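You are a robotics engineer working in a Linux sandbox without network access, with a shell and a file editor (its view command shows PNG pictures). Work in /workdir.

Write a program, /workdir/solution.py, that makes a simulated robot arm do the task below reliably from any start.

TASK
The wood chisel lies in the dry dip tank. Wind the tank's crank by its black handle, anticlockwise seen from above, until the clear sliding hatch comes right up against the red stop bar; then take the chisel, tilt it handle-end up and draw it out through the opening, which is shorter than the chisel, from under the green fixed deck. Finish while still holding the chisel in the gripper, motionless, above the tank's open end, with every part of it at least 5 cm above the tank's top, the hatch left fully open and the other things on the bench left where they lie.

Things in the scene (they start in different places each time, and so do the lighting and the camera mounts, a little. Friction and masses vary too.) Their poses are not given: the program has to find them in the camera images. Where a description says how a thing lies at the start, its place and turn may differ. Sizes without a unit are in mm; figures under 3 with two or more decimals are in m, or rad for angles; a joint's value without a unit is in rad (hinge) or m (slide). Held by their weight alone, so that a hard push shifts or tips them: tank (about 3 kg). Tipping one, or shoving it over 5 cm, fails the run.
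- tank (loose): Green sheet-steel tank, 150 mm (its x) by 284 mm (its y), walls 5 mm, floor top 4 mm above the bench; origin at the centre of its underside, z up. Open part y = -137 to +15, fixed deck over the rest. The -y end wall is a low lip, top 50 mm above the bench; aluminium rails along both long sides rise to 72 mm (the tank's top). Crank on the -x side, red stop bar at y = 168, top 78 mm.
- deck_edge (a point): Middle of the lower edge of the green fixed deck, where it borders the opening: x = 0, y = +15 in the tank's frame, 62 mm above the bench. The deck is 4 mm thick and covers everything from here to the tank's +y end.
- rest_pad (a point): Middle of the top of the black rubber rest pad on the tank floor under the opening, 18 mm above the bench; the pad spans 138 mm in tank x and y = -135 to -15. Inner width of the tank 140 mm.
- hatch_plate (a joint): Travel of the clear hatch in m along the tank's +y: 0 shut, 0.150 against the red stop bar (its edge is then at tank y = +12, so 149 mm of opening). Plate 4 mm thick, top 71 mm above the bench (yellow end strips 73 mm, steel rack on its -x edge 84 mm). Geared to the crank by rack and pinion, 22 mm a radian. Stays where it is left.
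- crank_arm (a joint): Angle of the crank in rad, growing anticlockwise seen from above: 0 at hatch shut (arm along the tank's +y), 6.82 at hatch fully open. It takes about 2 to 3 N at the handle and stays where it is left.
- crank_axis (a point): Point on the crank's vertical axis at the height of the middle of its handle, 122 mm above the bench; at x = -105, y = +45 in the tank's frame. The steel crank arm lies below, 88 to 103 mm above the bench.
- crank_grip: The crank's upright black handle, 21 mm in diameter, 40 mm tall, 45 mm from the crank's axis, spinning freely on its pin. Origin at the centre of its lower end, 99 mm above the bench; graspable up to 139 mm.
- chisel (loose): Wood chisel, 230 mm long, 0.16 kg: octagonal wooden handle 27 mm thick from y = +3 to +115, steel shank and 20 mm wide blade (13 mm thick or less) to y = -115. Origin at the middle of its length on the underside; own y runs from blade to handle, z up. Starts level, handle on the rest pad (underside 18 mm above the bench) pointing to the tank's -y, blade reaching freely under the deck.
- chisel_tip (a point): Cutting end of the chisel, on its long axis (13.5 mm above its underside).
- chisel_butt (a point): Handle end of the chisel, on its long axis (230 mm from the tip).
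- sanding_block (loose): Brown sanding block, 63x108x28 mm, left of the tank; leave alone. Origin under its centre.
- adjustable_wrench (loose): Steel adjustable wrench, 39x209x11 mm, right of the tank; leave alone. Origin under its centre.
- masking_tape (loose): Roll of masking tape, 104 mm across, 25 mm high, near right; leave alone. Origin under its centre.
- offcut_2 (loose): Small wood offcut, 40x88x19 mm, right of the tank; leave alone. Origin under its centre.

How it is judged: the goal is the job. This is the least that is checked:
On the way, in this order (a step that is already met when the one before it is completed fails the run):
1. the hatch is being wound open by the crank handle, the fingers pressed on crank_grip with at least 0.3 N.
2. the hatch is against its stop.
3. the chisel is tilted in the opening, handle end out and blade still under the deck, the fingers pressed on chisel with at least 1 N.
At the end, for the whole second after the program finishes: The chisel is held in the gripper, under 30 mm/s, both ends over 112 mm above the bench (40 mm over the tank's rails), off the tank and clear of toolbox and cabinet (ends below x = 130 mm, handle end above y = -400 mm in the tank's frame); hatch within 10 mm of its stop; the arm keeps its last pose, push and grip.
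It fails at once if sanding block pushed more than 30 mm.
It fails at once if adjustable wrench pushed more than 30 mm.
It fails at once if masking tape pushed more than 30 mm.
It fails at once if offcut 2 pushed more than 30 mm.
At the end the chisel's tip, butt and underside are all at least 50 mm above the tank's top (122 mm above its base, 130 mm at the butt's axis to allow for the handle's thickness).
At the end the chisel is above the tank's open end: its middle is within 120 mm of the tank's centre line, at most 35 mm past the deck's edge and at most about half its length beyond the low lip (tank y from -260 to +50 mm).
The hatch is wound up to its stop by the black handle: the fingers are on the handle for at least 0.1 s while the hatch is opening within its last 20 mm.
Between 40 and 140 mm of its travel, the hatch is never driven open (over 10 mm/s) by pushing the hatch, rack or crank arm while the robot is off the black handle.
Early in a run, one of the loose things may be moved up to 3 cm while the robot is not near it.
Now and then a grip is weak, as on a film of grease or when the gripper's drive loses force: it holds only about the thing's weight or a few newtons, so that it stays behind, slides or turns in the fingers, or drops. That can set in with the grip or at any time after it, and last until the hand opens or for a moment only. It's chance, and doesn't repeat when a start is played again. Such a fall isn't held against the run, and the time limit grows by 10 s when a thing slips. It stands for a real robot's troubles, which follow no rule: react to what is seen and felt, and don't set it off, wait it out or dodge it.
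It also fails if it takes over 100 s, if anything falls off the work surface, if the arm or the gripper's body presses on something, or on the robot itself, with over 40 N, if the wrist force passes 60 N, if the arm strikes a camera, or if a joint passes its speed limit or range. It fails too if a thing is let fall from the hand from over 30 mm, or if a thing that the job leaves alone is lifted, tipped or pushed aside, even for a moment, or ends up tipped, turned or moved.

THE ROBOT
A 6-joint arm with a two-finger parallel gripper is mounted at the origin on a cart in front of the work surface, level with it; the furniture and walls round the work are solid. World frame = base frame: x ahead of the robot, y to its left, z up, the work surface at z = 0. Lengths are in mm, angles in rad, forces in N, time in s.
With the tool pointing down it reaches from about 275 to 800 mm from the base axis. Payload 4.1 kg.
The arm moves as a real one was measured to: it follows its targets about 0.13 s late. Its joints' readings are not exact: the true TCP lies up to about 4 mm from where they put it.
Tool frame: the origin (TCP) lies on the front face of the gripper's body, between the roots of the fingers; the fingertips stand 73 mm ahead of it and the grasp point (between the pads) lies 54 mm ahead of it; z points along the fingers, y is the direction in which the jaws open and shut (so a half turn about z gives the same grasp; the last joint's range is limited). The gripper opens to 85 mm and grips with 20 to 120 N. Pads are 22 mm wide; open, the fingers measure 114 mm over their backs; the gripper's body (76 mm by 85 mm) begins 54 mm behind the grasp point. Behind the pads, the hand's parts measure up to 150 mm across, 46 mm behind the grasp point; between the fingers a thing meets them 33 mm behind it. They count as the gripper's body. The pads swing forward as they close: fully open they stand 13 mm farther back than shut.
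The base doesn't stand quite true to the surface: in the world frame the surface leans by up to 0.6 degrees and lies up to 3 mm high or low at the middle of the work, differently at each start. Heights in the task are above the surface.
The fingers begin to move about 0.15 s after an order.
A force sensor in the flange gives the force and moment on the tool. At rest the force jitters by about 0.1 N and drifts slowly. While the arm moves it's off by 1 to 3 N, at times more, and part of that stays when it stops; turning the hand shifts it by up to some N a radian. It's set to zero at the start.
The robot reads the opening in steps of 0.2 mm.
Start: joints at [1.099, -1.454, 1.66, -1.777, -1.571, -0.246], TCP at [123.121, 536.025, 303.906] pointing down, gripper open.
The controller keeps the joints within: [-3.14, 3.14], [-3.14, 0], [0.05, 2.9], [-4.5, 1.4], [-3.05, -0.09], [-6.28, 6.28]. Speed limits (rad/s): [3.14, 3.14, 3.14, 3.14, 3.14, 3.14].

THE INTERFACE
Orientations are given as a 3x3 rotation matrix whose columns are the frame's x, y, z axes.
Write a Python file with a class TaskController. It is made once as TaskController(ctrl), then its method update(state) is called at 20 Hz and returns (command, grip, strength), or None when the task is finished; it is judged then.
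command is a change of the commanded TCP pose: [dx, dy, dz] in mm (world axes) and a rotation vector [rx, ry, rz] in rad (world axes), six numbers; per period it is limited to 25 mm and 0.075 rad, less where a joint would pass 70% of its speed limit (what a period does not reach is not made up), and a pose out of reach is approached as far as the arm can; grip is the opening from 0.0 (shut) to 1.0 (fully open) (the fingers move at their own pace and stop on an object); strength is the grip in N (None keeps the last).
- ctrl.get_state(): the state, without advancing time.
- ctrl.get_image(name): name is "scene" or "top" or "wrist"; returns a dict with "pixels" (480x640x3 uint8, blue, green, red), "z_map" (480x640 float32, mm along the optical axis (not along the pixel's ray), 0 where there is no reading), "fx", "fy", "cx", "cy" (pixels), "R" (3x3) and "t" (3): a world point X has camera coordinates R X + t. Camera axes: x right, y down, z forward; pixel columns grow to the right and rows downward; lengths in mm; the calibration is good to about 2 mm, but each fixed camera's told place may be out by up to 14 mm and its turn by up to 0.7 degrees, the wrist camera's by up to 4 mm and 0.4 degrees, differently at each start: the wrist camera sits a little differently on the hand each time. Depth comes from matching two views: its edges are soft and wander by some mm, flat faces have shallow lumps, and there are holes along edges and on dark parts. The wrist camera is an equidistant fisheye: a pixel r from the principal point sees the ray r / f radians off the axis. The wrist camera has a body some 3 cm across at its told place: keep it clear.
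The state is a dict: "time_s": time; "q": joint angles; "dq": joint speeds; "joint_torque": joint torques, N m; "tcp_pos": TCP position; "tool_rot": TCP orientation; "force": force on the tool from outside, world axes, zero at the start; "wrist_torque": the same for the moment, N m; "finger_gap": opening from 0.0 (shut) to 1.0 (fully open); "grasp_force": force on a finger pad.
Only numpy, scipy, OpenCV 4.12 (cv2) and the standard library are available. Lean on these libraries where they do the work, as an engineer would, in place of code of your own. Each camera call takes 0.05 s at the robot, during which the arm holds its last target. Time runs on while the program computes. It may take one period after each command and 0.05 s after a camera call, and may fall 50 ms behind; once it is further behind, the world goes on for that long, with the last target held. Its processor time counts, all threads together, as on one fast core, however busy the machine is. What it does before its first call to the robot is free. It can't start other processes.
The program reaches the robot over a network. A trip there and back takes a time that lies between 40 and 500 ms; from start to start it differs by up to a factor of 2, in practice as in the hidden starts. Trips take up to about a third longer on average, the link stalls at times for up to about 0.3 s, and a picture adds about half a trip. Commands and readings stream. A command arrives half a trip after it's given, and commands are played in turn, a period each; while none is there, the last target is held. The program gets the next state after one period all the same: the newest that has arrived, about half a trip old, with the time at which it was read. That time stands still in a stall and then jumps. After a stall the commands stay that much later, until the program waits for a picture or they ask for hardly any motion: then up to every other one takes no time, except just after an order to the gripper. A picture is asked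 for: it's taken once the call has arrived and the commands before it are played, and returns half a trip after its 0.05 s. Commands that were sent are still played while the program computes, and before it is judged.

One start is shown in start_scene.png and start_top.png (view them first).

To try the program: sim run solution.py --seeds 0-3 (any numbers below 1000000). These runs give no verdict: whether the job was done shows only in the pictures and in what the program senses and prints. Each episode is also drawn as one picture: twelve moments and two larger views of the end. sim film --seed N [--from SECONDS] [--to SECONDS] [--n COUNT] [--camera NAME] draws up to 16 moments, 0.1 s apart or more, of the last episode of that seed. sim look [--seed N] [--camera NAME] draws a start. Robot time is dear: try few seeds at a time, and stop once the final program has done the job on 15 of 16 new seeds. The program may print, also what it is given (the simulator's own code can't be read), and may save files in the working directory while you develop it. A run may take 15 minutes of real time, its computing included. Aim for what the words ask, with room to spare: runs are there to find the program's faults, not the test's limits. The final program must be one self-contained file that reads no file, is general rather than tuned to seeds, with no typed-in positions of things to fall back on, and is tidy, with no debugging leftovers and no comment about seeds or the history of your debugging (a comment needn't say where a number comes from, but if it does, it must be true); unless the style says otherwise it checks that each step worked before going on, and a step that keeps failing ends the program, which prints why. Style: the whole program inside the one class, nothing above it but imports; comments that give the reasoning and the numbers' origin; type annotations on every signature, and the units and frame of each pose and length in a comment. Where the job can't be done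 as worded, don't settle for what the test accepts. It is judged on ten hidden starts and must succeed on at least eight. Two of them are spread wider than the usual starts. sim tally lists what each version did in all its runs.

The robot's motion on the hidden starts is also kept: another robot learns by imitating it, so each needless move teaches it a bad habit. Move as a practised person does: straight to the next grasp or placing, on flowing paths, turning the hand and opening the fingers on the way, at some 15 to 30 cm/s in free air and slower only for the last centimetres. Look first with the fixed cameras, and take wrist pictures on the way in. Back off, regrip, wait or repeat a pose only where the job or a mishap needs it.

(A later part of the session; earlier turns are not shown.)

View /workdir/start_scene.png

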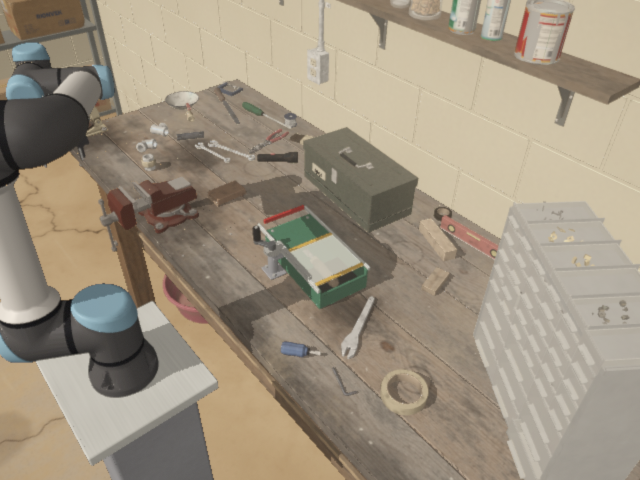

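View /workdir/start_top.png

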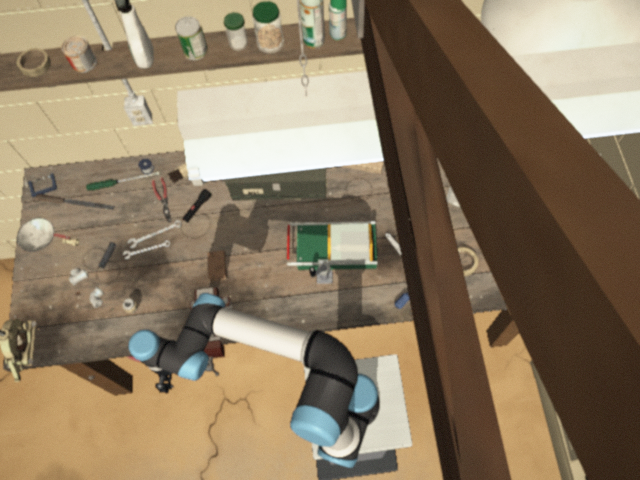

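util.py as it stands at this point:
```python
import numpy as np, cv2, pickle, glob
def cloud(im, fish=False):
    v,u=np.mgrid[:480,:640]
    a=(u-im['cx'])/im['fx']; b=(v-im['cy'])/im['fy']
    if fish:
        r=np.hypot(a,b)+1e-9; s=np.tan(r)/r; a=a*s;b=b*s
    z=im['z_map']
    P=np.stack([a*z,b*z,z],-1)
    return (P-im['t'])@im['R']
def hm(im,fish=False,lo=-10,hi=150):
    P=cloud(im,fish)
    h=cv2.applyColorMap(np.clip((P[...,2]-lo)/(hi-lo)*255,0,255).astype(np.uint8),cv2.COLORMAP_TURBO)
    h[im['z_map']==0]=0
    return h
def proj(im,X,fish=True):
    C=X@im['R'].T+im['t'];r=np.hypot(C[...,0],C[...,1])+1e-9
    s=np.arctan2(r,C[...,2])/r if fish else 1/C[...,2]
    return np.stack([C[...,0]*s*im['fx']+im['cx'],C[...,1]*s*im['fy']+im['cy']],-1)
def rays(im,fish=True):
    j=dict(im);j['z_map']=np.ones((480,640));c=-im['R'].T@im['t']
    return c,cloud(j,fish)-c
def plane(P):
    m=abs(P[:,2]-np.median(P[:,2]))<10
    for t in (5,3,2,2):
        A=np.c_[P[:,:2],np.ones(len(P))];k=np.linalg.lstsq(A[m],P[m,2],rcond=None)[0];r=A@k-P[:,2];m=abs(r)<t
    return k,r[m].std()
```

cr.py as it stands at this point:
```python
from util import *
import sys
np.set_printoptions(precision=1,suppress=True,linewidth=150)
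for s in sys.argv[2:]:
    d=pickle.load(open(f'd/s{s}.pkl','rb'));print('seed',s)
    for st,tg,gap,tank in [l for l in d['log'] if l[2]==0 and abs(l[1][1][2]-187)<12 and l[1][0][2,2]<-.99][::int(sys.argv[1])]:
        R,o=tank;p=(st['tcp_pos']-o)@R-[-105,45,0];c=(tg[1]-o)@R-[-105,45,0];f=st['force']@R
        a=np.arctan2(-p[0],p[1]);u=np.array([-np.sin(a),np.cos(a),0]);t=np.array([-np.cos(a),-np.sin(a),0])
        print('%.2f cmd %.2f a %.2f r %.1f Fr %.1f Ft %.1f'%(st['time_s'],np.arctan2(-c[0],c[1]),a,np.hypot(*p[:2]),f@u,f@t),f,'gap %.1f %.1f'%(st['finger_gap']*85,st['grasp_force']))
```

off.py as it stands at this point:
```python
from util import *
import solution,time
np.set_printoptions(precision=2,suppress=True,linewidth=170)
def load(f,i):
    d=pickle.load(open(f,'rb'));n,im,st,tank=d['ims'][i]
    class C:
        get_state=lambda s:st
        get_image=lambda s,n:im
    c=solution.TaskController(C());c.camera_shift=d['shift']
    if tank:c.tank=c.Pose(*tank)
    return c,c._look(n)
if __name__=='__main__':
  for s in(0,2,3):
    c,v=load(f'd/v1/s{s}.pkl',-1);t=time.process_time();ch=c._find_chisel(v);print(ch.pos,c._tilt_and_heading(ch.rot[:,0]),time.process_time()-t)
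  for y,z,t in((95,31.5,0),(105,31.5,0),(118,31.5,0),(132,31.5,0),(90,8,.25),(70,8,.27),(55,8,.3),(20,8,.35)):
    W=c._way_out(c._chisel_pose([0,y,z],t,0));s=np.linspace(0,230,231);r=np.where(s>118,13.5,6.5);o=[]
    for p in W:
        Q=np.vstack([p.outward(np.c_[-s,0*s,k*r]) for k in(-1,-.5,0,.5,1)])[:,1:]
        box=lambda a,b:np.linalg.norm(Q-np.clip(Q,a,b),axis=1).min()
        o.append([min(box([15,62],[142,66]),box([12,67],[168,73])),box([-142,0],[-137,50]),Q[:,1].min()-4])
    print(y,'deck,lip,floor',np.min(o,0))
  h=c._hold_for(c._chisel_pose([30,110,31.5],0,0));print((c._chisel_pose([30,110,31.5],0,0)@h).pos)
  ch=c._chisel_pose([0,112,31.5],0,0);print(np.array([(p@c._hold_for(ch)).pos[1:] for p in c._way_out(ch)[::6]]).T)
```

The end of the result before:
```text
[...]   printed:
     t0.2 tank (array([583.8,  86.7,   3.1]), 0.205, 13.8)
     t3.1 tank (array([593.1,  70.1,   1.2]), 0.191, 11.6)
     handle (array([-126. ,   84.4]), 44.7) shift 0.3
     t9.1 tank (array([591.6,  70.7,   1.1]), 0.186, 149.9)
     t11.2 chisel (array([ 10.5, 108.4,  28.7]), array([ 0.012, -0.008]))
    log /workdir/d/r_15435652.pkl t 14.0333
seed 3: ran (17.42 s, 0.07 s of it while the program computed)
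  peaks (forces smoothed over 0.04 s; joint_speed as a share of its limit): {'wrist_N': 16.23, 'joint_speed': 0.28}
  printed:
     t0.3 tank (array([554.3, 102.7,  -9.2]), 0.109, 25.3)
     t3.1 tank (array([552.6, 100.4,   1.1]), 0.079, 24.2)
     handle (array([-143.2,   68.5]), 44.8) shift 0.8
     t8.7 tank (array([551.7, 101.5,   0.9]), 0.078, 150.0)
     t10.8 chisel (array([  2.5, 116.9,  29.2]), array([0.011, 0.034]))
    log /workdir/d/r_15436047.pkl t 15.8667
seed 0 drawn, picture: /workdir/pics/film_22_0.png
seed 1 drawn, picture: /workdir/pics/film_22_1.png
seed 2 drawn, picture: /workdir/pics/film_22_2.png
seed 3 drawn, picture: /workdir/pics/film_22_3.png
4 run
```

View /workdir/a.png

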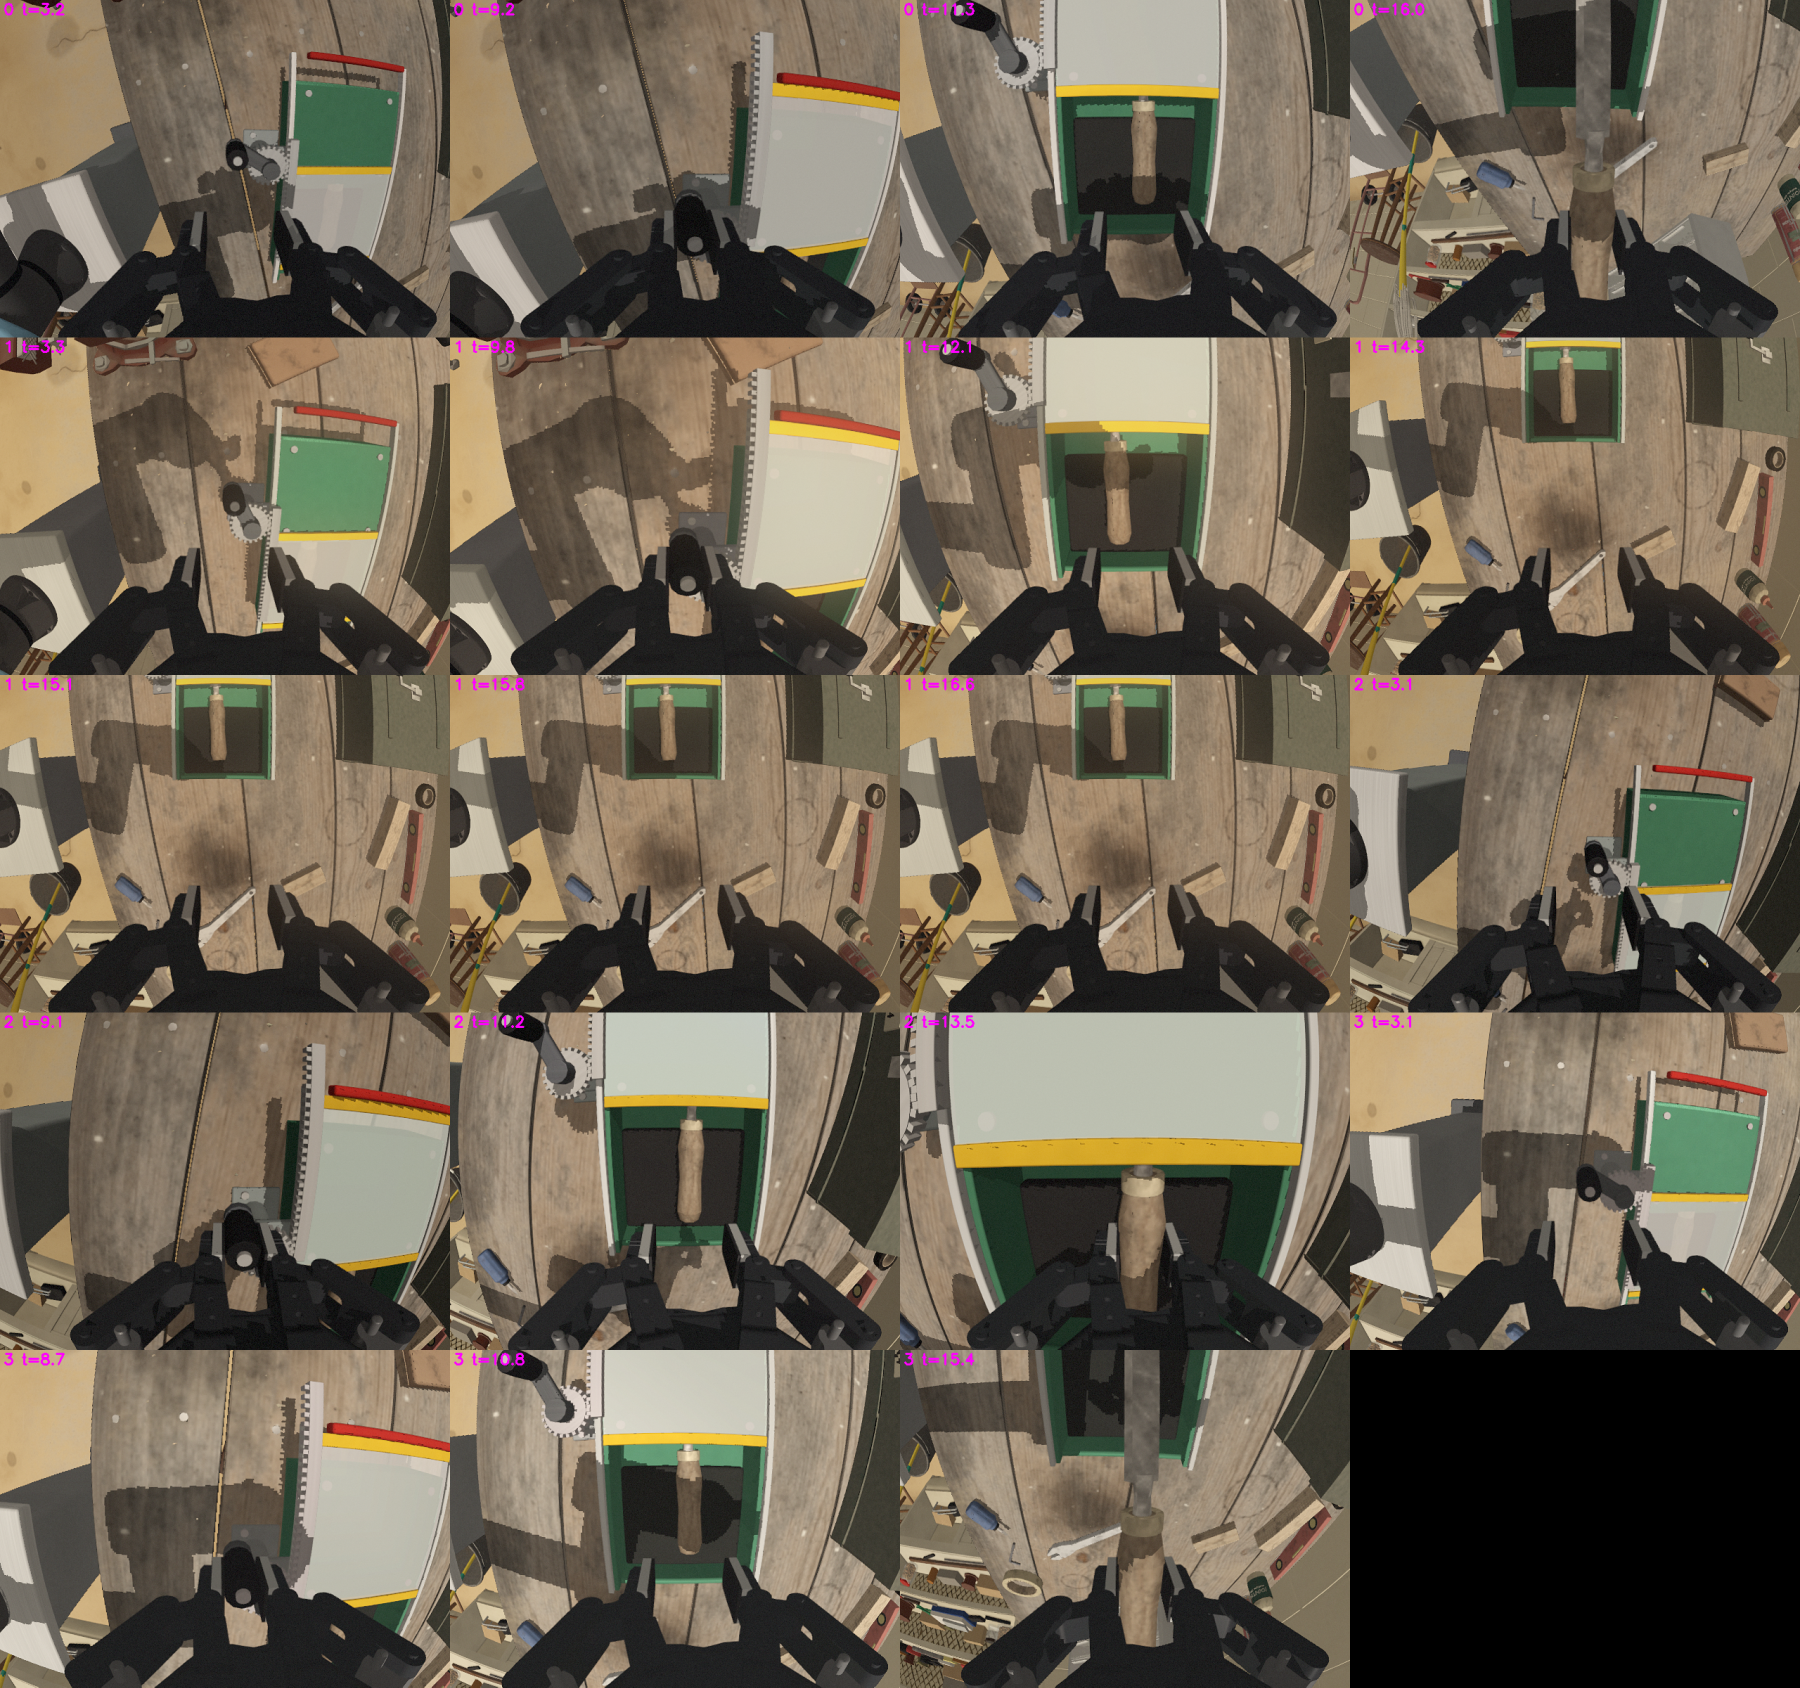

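```bash
cd /workdir; cat > ch.py <<'E'
from util import *
import sys
np.set_printoptions(precision=1,suppress=True,linewidth=150)
for s in sys.argv[4:]:
    d=pickle.load(open(f'd/s{s}.pkl','rb'));print('seed',s)
    for st,tg,gap,tank in [l for l in d['log'] if float(sys.argv[2])<l[0]['time_s']<float(sys.argv[3])][::int(sys.argv[1])]:
        R,o=tank;H=st['tool_rot']
        print('%.2f'%st['time_s'],(tg[1]-o)@R,(st['tcp_pos']-o)@R,'F',st['force']@R,'M',(st['wrist_torque']@H*1000).round(),'gap %.0f %.1f %.1f'%(gap,st['finger_gap']*85,st['grasp_force']))
E
python3 ch.py 3 12.3 17 0;python3 ch.py 2 12.5 14 2;python3 ch.py 4 12 17 3; python3 cr.py 6 0 1 2 3 | cut -c1-80; mkdir -p d/v3; cp d/s?.pkl d/v3
```

```bash
cd /workdir; cat > v7.py <<'E'
from off import *
out=[]
for s in (0,3):
    c,v=load(f'd/s{s}.pkl',-1);P=v.points(c._hand());Q=P[(abs(P[...,1])<8)&(P[...,2]<200)&(P[...,2]>0)&(abs(P[...,0]-70)<120)]
    I=np.zeros((480,640,3),np.uint8);I[(Q[:,2]*2.3).astype(int),((Q[:,0]+50)*2.3).astype(int)]=255
    out.append(np.hstack([I,cv2.applyColorMap(np.clip(np.nan_to_num(v.depth)*.7,0,255).astype(np.uint8),cv2.COLORMAP_TURBO)]))
    print([(x,round(float(np.median(Q[(abs(Q[:,0]-x)<3)&(abs(Q[:,1])<3),2])),1)) for x in range(-10,130,10)])
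cv2.imwrite('b.png',np.vstack(out))
E
python3 v7.py
```

View /workdir/b.png

View /workdir/pics/film_22_0.png

```text
seed 0
12.34 [ 10.7 -29.7 101.6] [ 10.4 -30.  164.8] F [-0.1  0.6  0.4] M [ 4. 20. -6.] gap 42 41.9 0.0
12.49 [ 10.7 -29.7  96.1] [ 10.8 -29.4 142.2] F [-0.5  1.   0.4] M [-3. 21.  6.] gap 42 41.9 0.0
12.64 [ 10.7 -29.7  96.1] [ 10.8 -29.4 119.5] F [-0.5  0.4  0.1] M [ 1. 15.  3.] gap 0 41.9 0.0
12.79 [ 10.7 -29.7  96.1] [ 10.7 -29.6 103.2] F [-0.4  0.4 -0.7] M [-5. 17.  8.] gap 0 41.9 0.0
12.93 [ 10.7 -29.7  96.1] [ 10.6 -29.7  97.1] F [-0.3 -0.  -0.1] M [ 6. 16. -5.] gap 0 41.9 0.0
13.07 [ 10.7 -29.7  96.1] [ 10.7 -29.7  96.2] F [ 0.2  0.1 -0.1] M [-13.  13.   6.] gap 0 28.7 0.0
13.23 [ 10.7 -28.8  98.1] [ 10.8 -29.7  96.4] F [-2.7 -0.   6.9] M [730. -50.  21.] gap 0 25.1 59.2
13.38 [ 10.6 -26.9 104.3] [ 10.8 -29.7  96.4] F [-2.7 -0.   6.8] M [750. -54.  10.] gap 0 25.1 59.2
13.53 [ 10.7 -27.5 113.3] [ 10.8 -29.6  96.5] F [-0.7  2.   1.8] M [109. 506.   9.] gap 0 25.1 58.8
13.68 [ 10.8 -34.8 124.2] [ 10.6 -29.   97.8] F [-0.2  0.  -2. ] M [ 4. 40.  7.] gap 0 25.1 59.0
13.84 [ 11.2 -50.  138.4] [ 10.5 -27.3 104.1] F [-0.5 -0.2 -2.4] M [ -5. 223.   3.] gap 0 25.1 59.0
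13.99 [ 11.7 -67.7 154.2] [ 10.5 -28.2 112.7] F [-0.7  0.5 -2.2] M [-18. 463.   4.] gap 0 25.1 59.0
14.11 [ 12.2 -88.1 166.4] [ 10.6 -33.1 120.8] F [-0.3  0.7 -2.9] M [-14. 618.   6.] gap 0 25.1 59.0
14.28 [  12.6 -102.2  183.6] [ 11.1 -48.6 136.8] F [-0.  -0.1 -3.9] M [-24. 787.   3.] gap 0 25.1 59.0
14.43 [  12.6 -102.2  207.4] [ 11.6 -65.  151.3] F [-0.6 -0.2 -4.3] M [-21. 903.   2.] gap 0 25.1 59.0
14.59 [  12.6 -101.8  231.2] [ 12.2 -87.  165.8] F [-0.1 -0.4 -4.9] M [-29. 950.   3.] gap 0 25.1 59.0
14.72 [ 12.6 -94.6 253.7] [ 12.4 -99.3 180.8] F [-0.2 -2.2 -4.8] M [-29. 910.  16.] gap 0 25.1 59.0
14.87 [ 12.6 -82.8 272.8] [  12.6 -101.9  202.2] F [-0.5 -1.3 -5.2] M [-30. 988.   8.] gap 0 25.1 59.0
15.03 [ 12.6 -74.9 282.9] [  12.7 -101.3  228.5] F [-0.3 -1.9 -4.3] M [-24. 919.   4.] gap 0 25.1 59.0
15.18 [ 12.6 -73.3 284.9] [ 12.7 -94.9 251.1] F [-0.2 -0.5 -4.2] M [-34. 949.   1.] gap 0 25.1 59.0
15.33 [ 12.6 -73.3 284.9] [ 12.7 -84.1 270.2] F [-0.6 -0.5 -4.4] M [-32. 992.  13.] gap 0 25.1 59.0
15.49 [ 12.6 -73.3 284.9] [ 12.7 -75.8 281.6] F [-0.4 -0.7 -3.6] M [ -22. 1006.    5.] gap 0 25.1 59.0
16.14 [ 12.6 -73.3 284.9] [ 12.5 -73.3 284.8] F [ 0.2 -0.5 -4.5] M [ -48. 1004.    7.] gap 0 25.1 59.0
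16.27 [ 12.6 -73.3 284.9] [ 12.5 -73.3 284.8] F [ 0.1 -0.6 -4.4] M [ -42. 1003.    4.] gap 0 25.1 59.0
16.40 [ 12.6 -73.3 284.9] [ 12.5 -73.3 284.8] F [-0.  -0.7 -4.6] M [ -37. 1008.   10.] gap 0 25.1 59.0
seed 2
12.51 [  9.4 -42.8  95.6] [  9.3 -42.7 105.6] F [ 0.5 -0.3 -0.1] M [ 16.  -1. -12.] gap 0 41.9 0.0
12.61 [  9.4 -42.8  95.6] [  9.3 -42.7  98.8] F [ 0.1 -0.3 -0.5] M [24.  4.  7.] gap 0 41.9 0.0
12.71 [  9.4 -42.8  95.6] [  9.3 -42.8  96.2] F [0.2 0.  0.5] M [10.  1.  1.] gap 0 41.9 0.0
12.81 [  9.4 -42.8  95.6] [  9.4 -42.8  95.7] F [0.1 0.2 0.3] M [ 7.  1. -2.] gap 0 31.3 0.0
12.91 [  9.4 -42.8  95.6] [  9.4 -42.8  95.8] F [-1.4  0.7  4.7] M [507. 140.  -1.] gap 0 25.3 59.2
13.01 [  9.4 -42.8  95.6] [  9.4 -42.8  95.8] F [-1.6  0.8  4.5] M [528. 148.  -2.] gap 0 25.3 59.2
13.09 [  9.4 -42.8  95.6] [  9.4 -42.8  95.8] F [-1.8  0.9  4.6] M [537. 147.   1.] gap 0 25.3 59.2
13.58 [  9.4 -42.8  95.6] [  9.4 -42.8  95.8] F [-1.9  0.5  4.7] M [531. 145.   6.] gap 0 25.3 59.2
13.68 [  9.4 -42.8  95.6] [  9.4 -42.8  95.8] F [-1.9  0.7  4.7] M [538. 146.  -5.] gap 0 25.3 59.2
13.78 [  9.4 -42.8  95.6] [  9.4 -42.8  95.8] F [-1.6  0.7  4.5] M [532. 143.  -4.] gap 0 25.3 59.2
13.88 [  9.4 -42.8  95.6] [  9.4 -42.8  95.8] F [-1.6  0.7  4.5] M [538. 151.  -9.] gap 0 25.3 59.2
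13.98 [  9.4 -42.8  95.6] [  9.4 -42.8  95.8] F [-1.7  0.6  4.4] M [531. 143.   2.] gap 0 25.3 59.2
seed 3
12.05 [  7.7 -34.3  95.8] [  7.8 -34.1 127.2] F [-0.4 -0.4 -0.7] M [18. 13. -4.] gap 0 41.9 0.0
12.25 [  7.7 -34.3  95.8] [  7.7 -34.2 103.3] F [-0.3 -0.1 -0.4] M [26.  6.  3.] gap 0 41.9 0.0
12.45 [  7.7 -34.3  95.8] [  7.7 -34.3  96.2] F [-0.5 -0.2 -0.3] M [27. 13. -2.] gap 0 41.5 0.0
12.64 [  7.7 -33.8  96.9] [  7.8 -34.3  96.1] F [-2.1  0.5  4.8] M [612. 124.  12.] gap 0 25.1 59.6
12.85 [  7.6 -31.4 104.4] [  7.8 -34.3  96.1] F [-2.4  0.5  4.7] M [621. 145.  17.] gap 0 25.1 59.6
13.05 [  7.7 -33.  116.8] [  7.6 -33.8  96.9] F [-0.3  0.  -2.3] M [33. 15.  0.] gap 0 25.1 59.0
13.25 [  8.1 -45.9 133.5] [  7.5 -31.8 103.3] F [-0.8 -0.2 -2.6] M [ 33. 171.  -6.] gap 0 25.1 59.0
13.44 [  8.9 -68.8 154.6] [  7.5 -32.5 114.1] F [-0.3  0.8 -2.6] M [ 13. 443. -11.] gap 0 25.1 59.0
13.64 [  9.8 -95.5 171.3] [  7.9 -43.1 129.7] F [ 0.1  0.4 -2.5] M [  7. 715.  -2.] gap 0 25.1 59.0
13.84 [  10.1 -102.2  200.3] [  8.8 -64.2 150. ] F [-0.7  0.1 -2.7] M [ 22. 862. -15.] gap 0 25.1 59.0
14.04 [  10.1 -101.7  231.8] [  9.7 -89.9 167.8] F [-1.1  0.6 -2.5] M [ 16. 911.  -5.] gap 0 25.1 59.0
14.25 [ 10.1 -90.6 261. ] [  10.1 -101.6  195.2] F [-0.6 -0.  -3.2] M [ 19. 937. -14.] gap 0 25.1 59.0
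14.45 [ 10.1 -76.7 280.7] [  10.2 -101.5  226.5] F [-0.6  0.1 -2.9] M [ 23. 911. -15.] gap 0 25.1 59.0
14.65 [ 10.1 -73.3 284.9] [ 10.2 -92.5 256.2] F [-0.2 -1.  -2.1] M [ 16. 924. -10.] gap 0 25.1 59.0
14.84 [ 10.1 -73.3 284.9] [ 10.2 -79.3 277. ] F [-0.9 -0.3 -2.2] M [ 12. 971.  -8.] gap 0 25.1 59.0
15.46 [ 10.1 -73.3 284.9] [ 10.  -73.3 284.7] F [-0.4 -0.3 -2.6] M [ 13. 968. -17.] gap 0 25.1 59.0
15.67 [ 10.1 -73.3 284.9] [ 10.  -73.3 284.7] F [-0.2 -0.5 -2.4] M [ 18. 953.  -7.] gap 0 25.1 59.0
15.87 [ 10.1 -73.3 284.9] [ 10.  -73.3 284.8] F [-0.4 -0.3 -2.6] M [ 19. 964. -16.] gap 0 25.1 59.0
seed 0
4.31 cmd 1.00 a 1.00 r 44.5 Fr 0.1 Ft -0.1 [-0.   0.1 -0.4] gap 41.9 0.0
4.62 cmd 1.00 a 1.00 r 44.8 Fr 0.3 Ft 0.4 [-0.5 -0.2 -0.5] gap 41.9 0.0
4.90 cmd 1.00 a 1.00 r 44.8 Fr -0.2 Ft -0.6 [ 0.5  0.4 -0.4] gap 21.4 1.3
5.22 cmd 1.21 a 1.00 r 44.5 Fr -1.7 Ft 0.6 [ 1.1 -1.4  2.4] gap 19.4 31.8
5.52 cmd 1.72 a 1.06 r 44.6 Fr -6.0 Ft -1.7 [ 6.  -1.4 -1.1] gap 19.4 31.4
5.82 cmd 2.26 a 1.44 r 45.7 Fr -3.2 Ft -2.4 [ 3.5  1.9 -1.7] gap 19.4 31.4
6.10 cmd 2.80 a 1.95 r 45.7 Fr -3.2 Ft -2.9 [ 1.9  3.8 -0.1] gap 19.4 31.5
6.42 cmd -2.94 a 2.52 r 45.8 Fr -3.1 Ft -2.9 [-0.6  4.2  1. ] gap 19.4 31.7
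6.70 cmd -2.40 a 3.03 r 45.8 Fr -5.3 Ft -1.6 [-1.   5.5  4.3] gap 19.4 32.0
7.01 cmd -1.87 a -2.70 r 45.8 Fr -6.9 Ft -2.4 [-5.1  5.2  8.6] gap 19.4 32.4
7.32 cmd -1.33 a -2.14 r 46.0 Fr -8.8 Ft -2.2 [-8.6  2.9 13. ] gap 19.4 32.9
7.59 cmd -0.79 a -1.65 r 46.2 Fr -8.6 Ft -2.1 [-8.7 -1.4 13.8] gap 19.4 33.0
7.91 cmd -0.25 a -1.09 r 46.3 Fr -7.1 Ft -1.7 [-5.5 -4.8 13.5] gap 19.4 32.9
8.21 cmd 0.28 a -0.55 r 46.0 Fr -6.3 Ft -1.5 [-2.1 -6.2  9.8] gap 19.4 32.5
8.50 cmd 0.53 a -0.03 r 45.6 Fr -5.1 Ft -2.4 [ 2.2 -5.2  5.2] gap 19.4 32.1
seed 1
4.32 cmd 0.55 a 0.55 r 45.3 Fr -0.1 Ft -1.0 [0.9 0.4 0.3] gap 41.9 0.0
4.61 cmd 0.55 a 0.55 r 46.0 Fr 0.1 Ft -0.8 [0.6 0.5 0.1] gap 41.9 0.0
4.92 cmd 0.55 a 0.55 r 46.0 Fr 0.1 Ft -0.8 [0.7 0.5 0.1] gap 32.4 0.0
5.22 cmd 0.64 a 0.55 r 46.0 Fr 0.4 Ft 0.0 [-0.2  0.3  3. ] gap 19.4 31.4
5.52 cmd 1.08 a 0.55 r 46.0 Fr 0.0 Ft -0.9 [0.8 0.5 2.6] gap 19.4 31.3
5.82 cmd 1.61 a 0.70 r 46.4 Fr -3.4 Ft -2.6 [ 4.2 -0.9 -1. ] gap 19.4 31.1
6.10 cmd 2.15 a 1.14 r 46.8 Fr -0.6 Ft -2.9 [ 1.7  2.3 -1.1] gap 19.4 31.0
6.42 cmd 2.69 a 1.70 r 46.7 Fr 5.3 Ft -2.9 [-5.7  2.2  4.3] gap 19.4 31.6
6.71 cmd -3.11 a 2.22 r 46.1 Fr 6.1 Ft -2.2 [-6.2 -2.   5.6] gap 19.4 31.7
7.01 cmd -2.81 a 2.77 r 46.5 Fr -3.1 Ft -2.2 [-0.9  3.7 -0.4] gap 19.4 31.1
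7.30 cmd -2.28 a -3.08 r 47.3 Fr -4.3 Ft -1.6 [-1.9  4.2  0.6] gap 19.4 31.2
7.61 cmd -1.73 a -2.74 r 46.4 Fr -5.2 Ft -2.1 [-4.   4.   2.2] gap 19.4 31.4
7.89 cmd -1.19 a -2.23 r 45.4 Fr -6.3 Ft -1.9 [-6.1  2.4  5.9] gap 19.4 31.8
8.20 cmd -0.65 a -1.67 r 45.3 Fr -6.0 Ft -1.1 [-6.1 -0.6  7.5] gap 19.4 32.0
8.51 cmd -0.11 a -1.11 r 46.0 Fr -5.0 Ft -2.1 [-3.5 -4.1  8.7] gap 19.4 32.0
8.78 cmd 0.38 a -0.62 r 46.4 Fr -4.1 Ft -2.2 [-0.6 -4.6  6.9] gap 19.4 31.9
9.11 cmd 0.54 a -0.05 r 46.6 Fr -5.2 Ft -2.4 [ 2.2 -5.3  5.1] gap 19.4 31.7
seed 2
4.15 cmd 0.49 a 0.49 r 44.7 Fr 0.6 Ft 0.1 [-0.4  0.5 -0.2] gap 41.9 0.0
4.45 cmd 0.49 a 0.49 r 44.7 Fr 0.5 Ft -0.8 [0.4 0.8 0. ] gap 41.9 0.0
4.73 cmd 0.52 a 0.49 r 44.7 Fr 2.2 Ft 0.2 [-1.2  1.8  4.5] gap 19.4 31.3
5.05 cmd 0.85 a 0.50 r 44.7 Fr 1.2 Ft -2.0 [1.2 2.  2.3] gap 19.4 31.1
5.35 cmd 1.40 a 0.72 r 45.3 Fr -6.1 Ft -2.5 [ 5.8 -3.  -2.6] gap 19.4 30.7
5.65 cmd 1.94 a 1.22 r 45.6 Fr -2.9 Ft -2.7 [ 3.7  1.5 -0.4] gap 19.4 31.0
5.95 cmd 2.48 a 1.76 r 45.7 Fr -1.8 Ft -2.5 [1.3 2.8 2.7] gap 19.4 31.3
6.23 cmd 3.01 a 2.27 r 45.9 Fr -3.6 Ft -1.9 [1.5 3.7 2.2] gap 19.4 31.2
6.55 cmd -2.73 a 2.84 r 45.9 Fr -5.4 Ft -1.6 [0.1 5.6 2.8] gap 19.4 31.2
6.85 cmd -2.20 a -2.91 r 46.0 Fr -6.6 Ft -1.6 [-3.   6.   5.4] gap 19.4 31.5
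7.15 cmd -1.66 a -2.37 r 46.0 Fr -8.0 Ft -1.6 [-6.7  4.6  7.8] gap 19.4 31.7
7.45 cmd -1.12 a -1.84 r 46.0 Fr -8.2 Ft -2.2 [-8.5  0.1  8.1] gap 19.4 31.8
7.74 cmd -0.58 a -1.32 r 45.9 Fr -6.6 Ft -2.2 [-5.9 -3.8  6.7] gap 19.4 31.7
8.05 cmd -0.04 a -0.76 r 45.7 Fr -4.9 Ft -2.0 [-1.9 -4.9  4.6] gap 19.4 31.4
8.35 cmd 0.43 a -0.22 r 45.4 Fr -5.0 Ft -2.4 [ 1.3 -5.4  2.9] gap 19.4 31.2
8.65 cmd 0.54 a 0.30 r 45.3 Fr -6.4 Ft -2.5 [ 4.3 -5.4  1.3] gap 19.4 31.1
seed 3
3.99 cmd 1.02 a 1.02 r 44.6 Fr -0.4 Ft 0.2 [ 0.2 -0.4 -0.3] gap 41.9 0.0
4.29 cmd 1.02 a 1.02 r 44.9 Fr 0.0 Ft 0.0 [-0.   0.  -0.6] gap 41.9 0.0
4.58 cmd 1.03 a 1.02 r 44.7 Fr 1.2 Ft 1.1 [-1.6 -0.3  3. ] gap 19.4 31.8
4.89 cmd 1.30 a 1.02 r 44.7 Fr 0.8 Ft 0.2 [-0.8  0.2  2.6] gap 19.4 31.7
5.19 cmd 1.83 a 1.16 r 45.1 Fr -4.4 Ft -2.4 [ 5.   0.5 -2.9] gap 19.4 31.2
5.48 cmd 2.37 a 1.61 r 45.7 Fr -3.0 Ft -2.0 [ 3.   2.1 -1.7] gap 19.4 31.3
5.78 cmd 2.91 a 2.15 r 45.7 Fr -3.0 Ft -2.0 [ 1.5  3.3 -0.8] gap 19.4 31.4
6.09 cmd -2.83 a 2.70 r 45.8 Fr -4.0 Ft -2.6 [-0.7  4.7  1.6] gap 19.4 31.6
6.39 cmd -2.29 a -3.04 r 45.8 Fr -6.4 Ft -2.6 [-3.2  6.1  4.7] gap 19.4 32.0
6.69 cmd -1.76 a -2.50 r 45.9 Fr -9.3 Ft -2.4 [-7.5  6.   9.1] gap 19.4 32.5
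6.99 cmd -1.22 a -1.96 r 46.0 Fr -9.1 Ft -2.6 [-9.4  1.  11.7] gap 19.4 32.8
7.29 cmd -0.68 a -1.43 r 46.2 Fr -9.7 Ft -2.5 [-9.2 -3.8 12.2] gap 19.4 32.8
7.59 cmd -0.14 a -0.92 r 46.2 Fr -7.5 Ft -2.2 [-4.7 -6.3  9.7] gap 19.4 32.5
7.89 cmd 0.37 a -0.43 r 45.8 Fr -6.6 Ft -1.7 [-1.2 -6.7  6.5] gap 19.4 32.1
8.19 cmd 0.53 a 0.11 r 45.4 Fr -6.8 Ft -1.5 [ 2.2 -6.6  2.3] gap 19.4 31.8
```

```text
[(-10, 53.4), (0, 52.8), (10, 52.8), (20, 54.5), (30, 54.1), (40, 61.1), (50, 60.6), (60, 62.0), (70, 62.0), (80, 62.0), (90, 62.0), (100, 62.0), (110, 61.7), (120, 62.1)]
[(-10, 53.0), (0, 52.5), (10, 51.8), (20, 53.2), (30, 53.5), (40, 59.5), (50, 60.3), (60, 60.0), (70, 61.3), (80, 61.2), (90, 61.2), (100, 61.2), (110, 61.3), (120, 61.3)]
```

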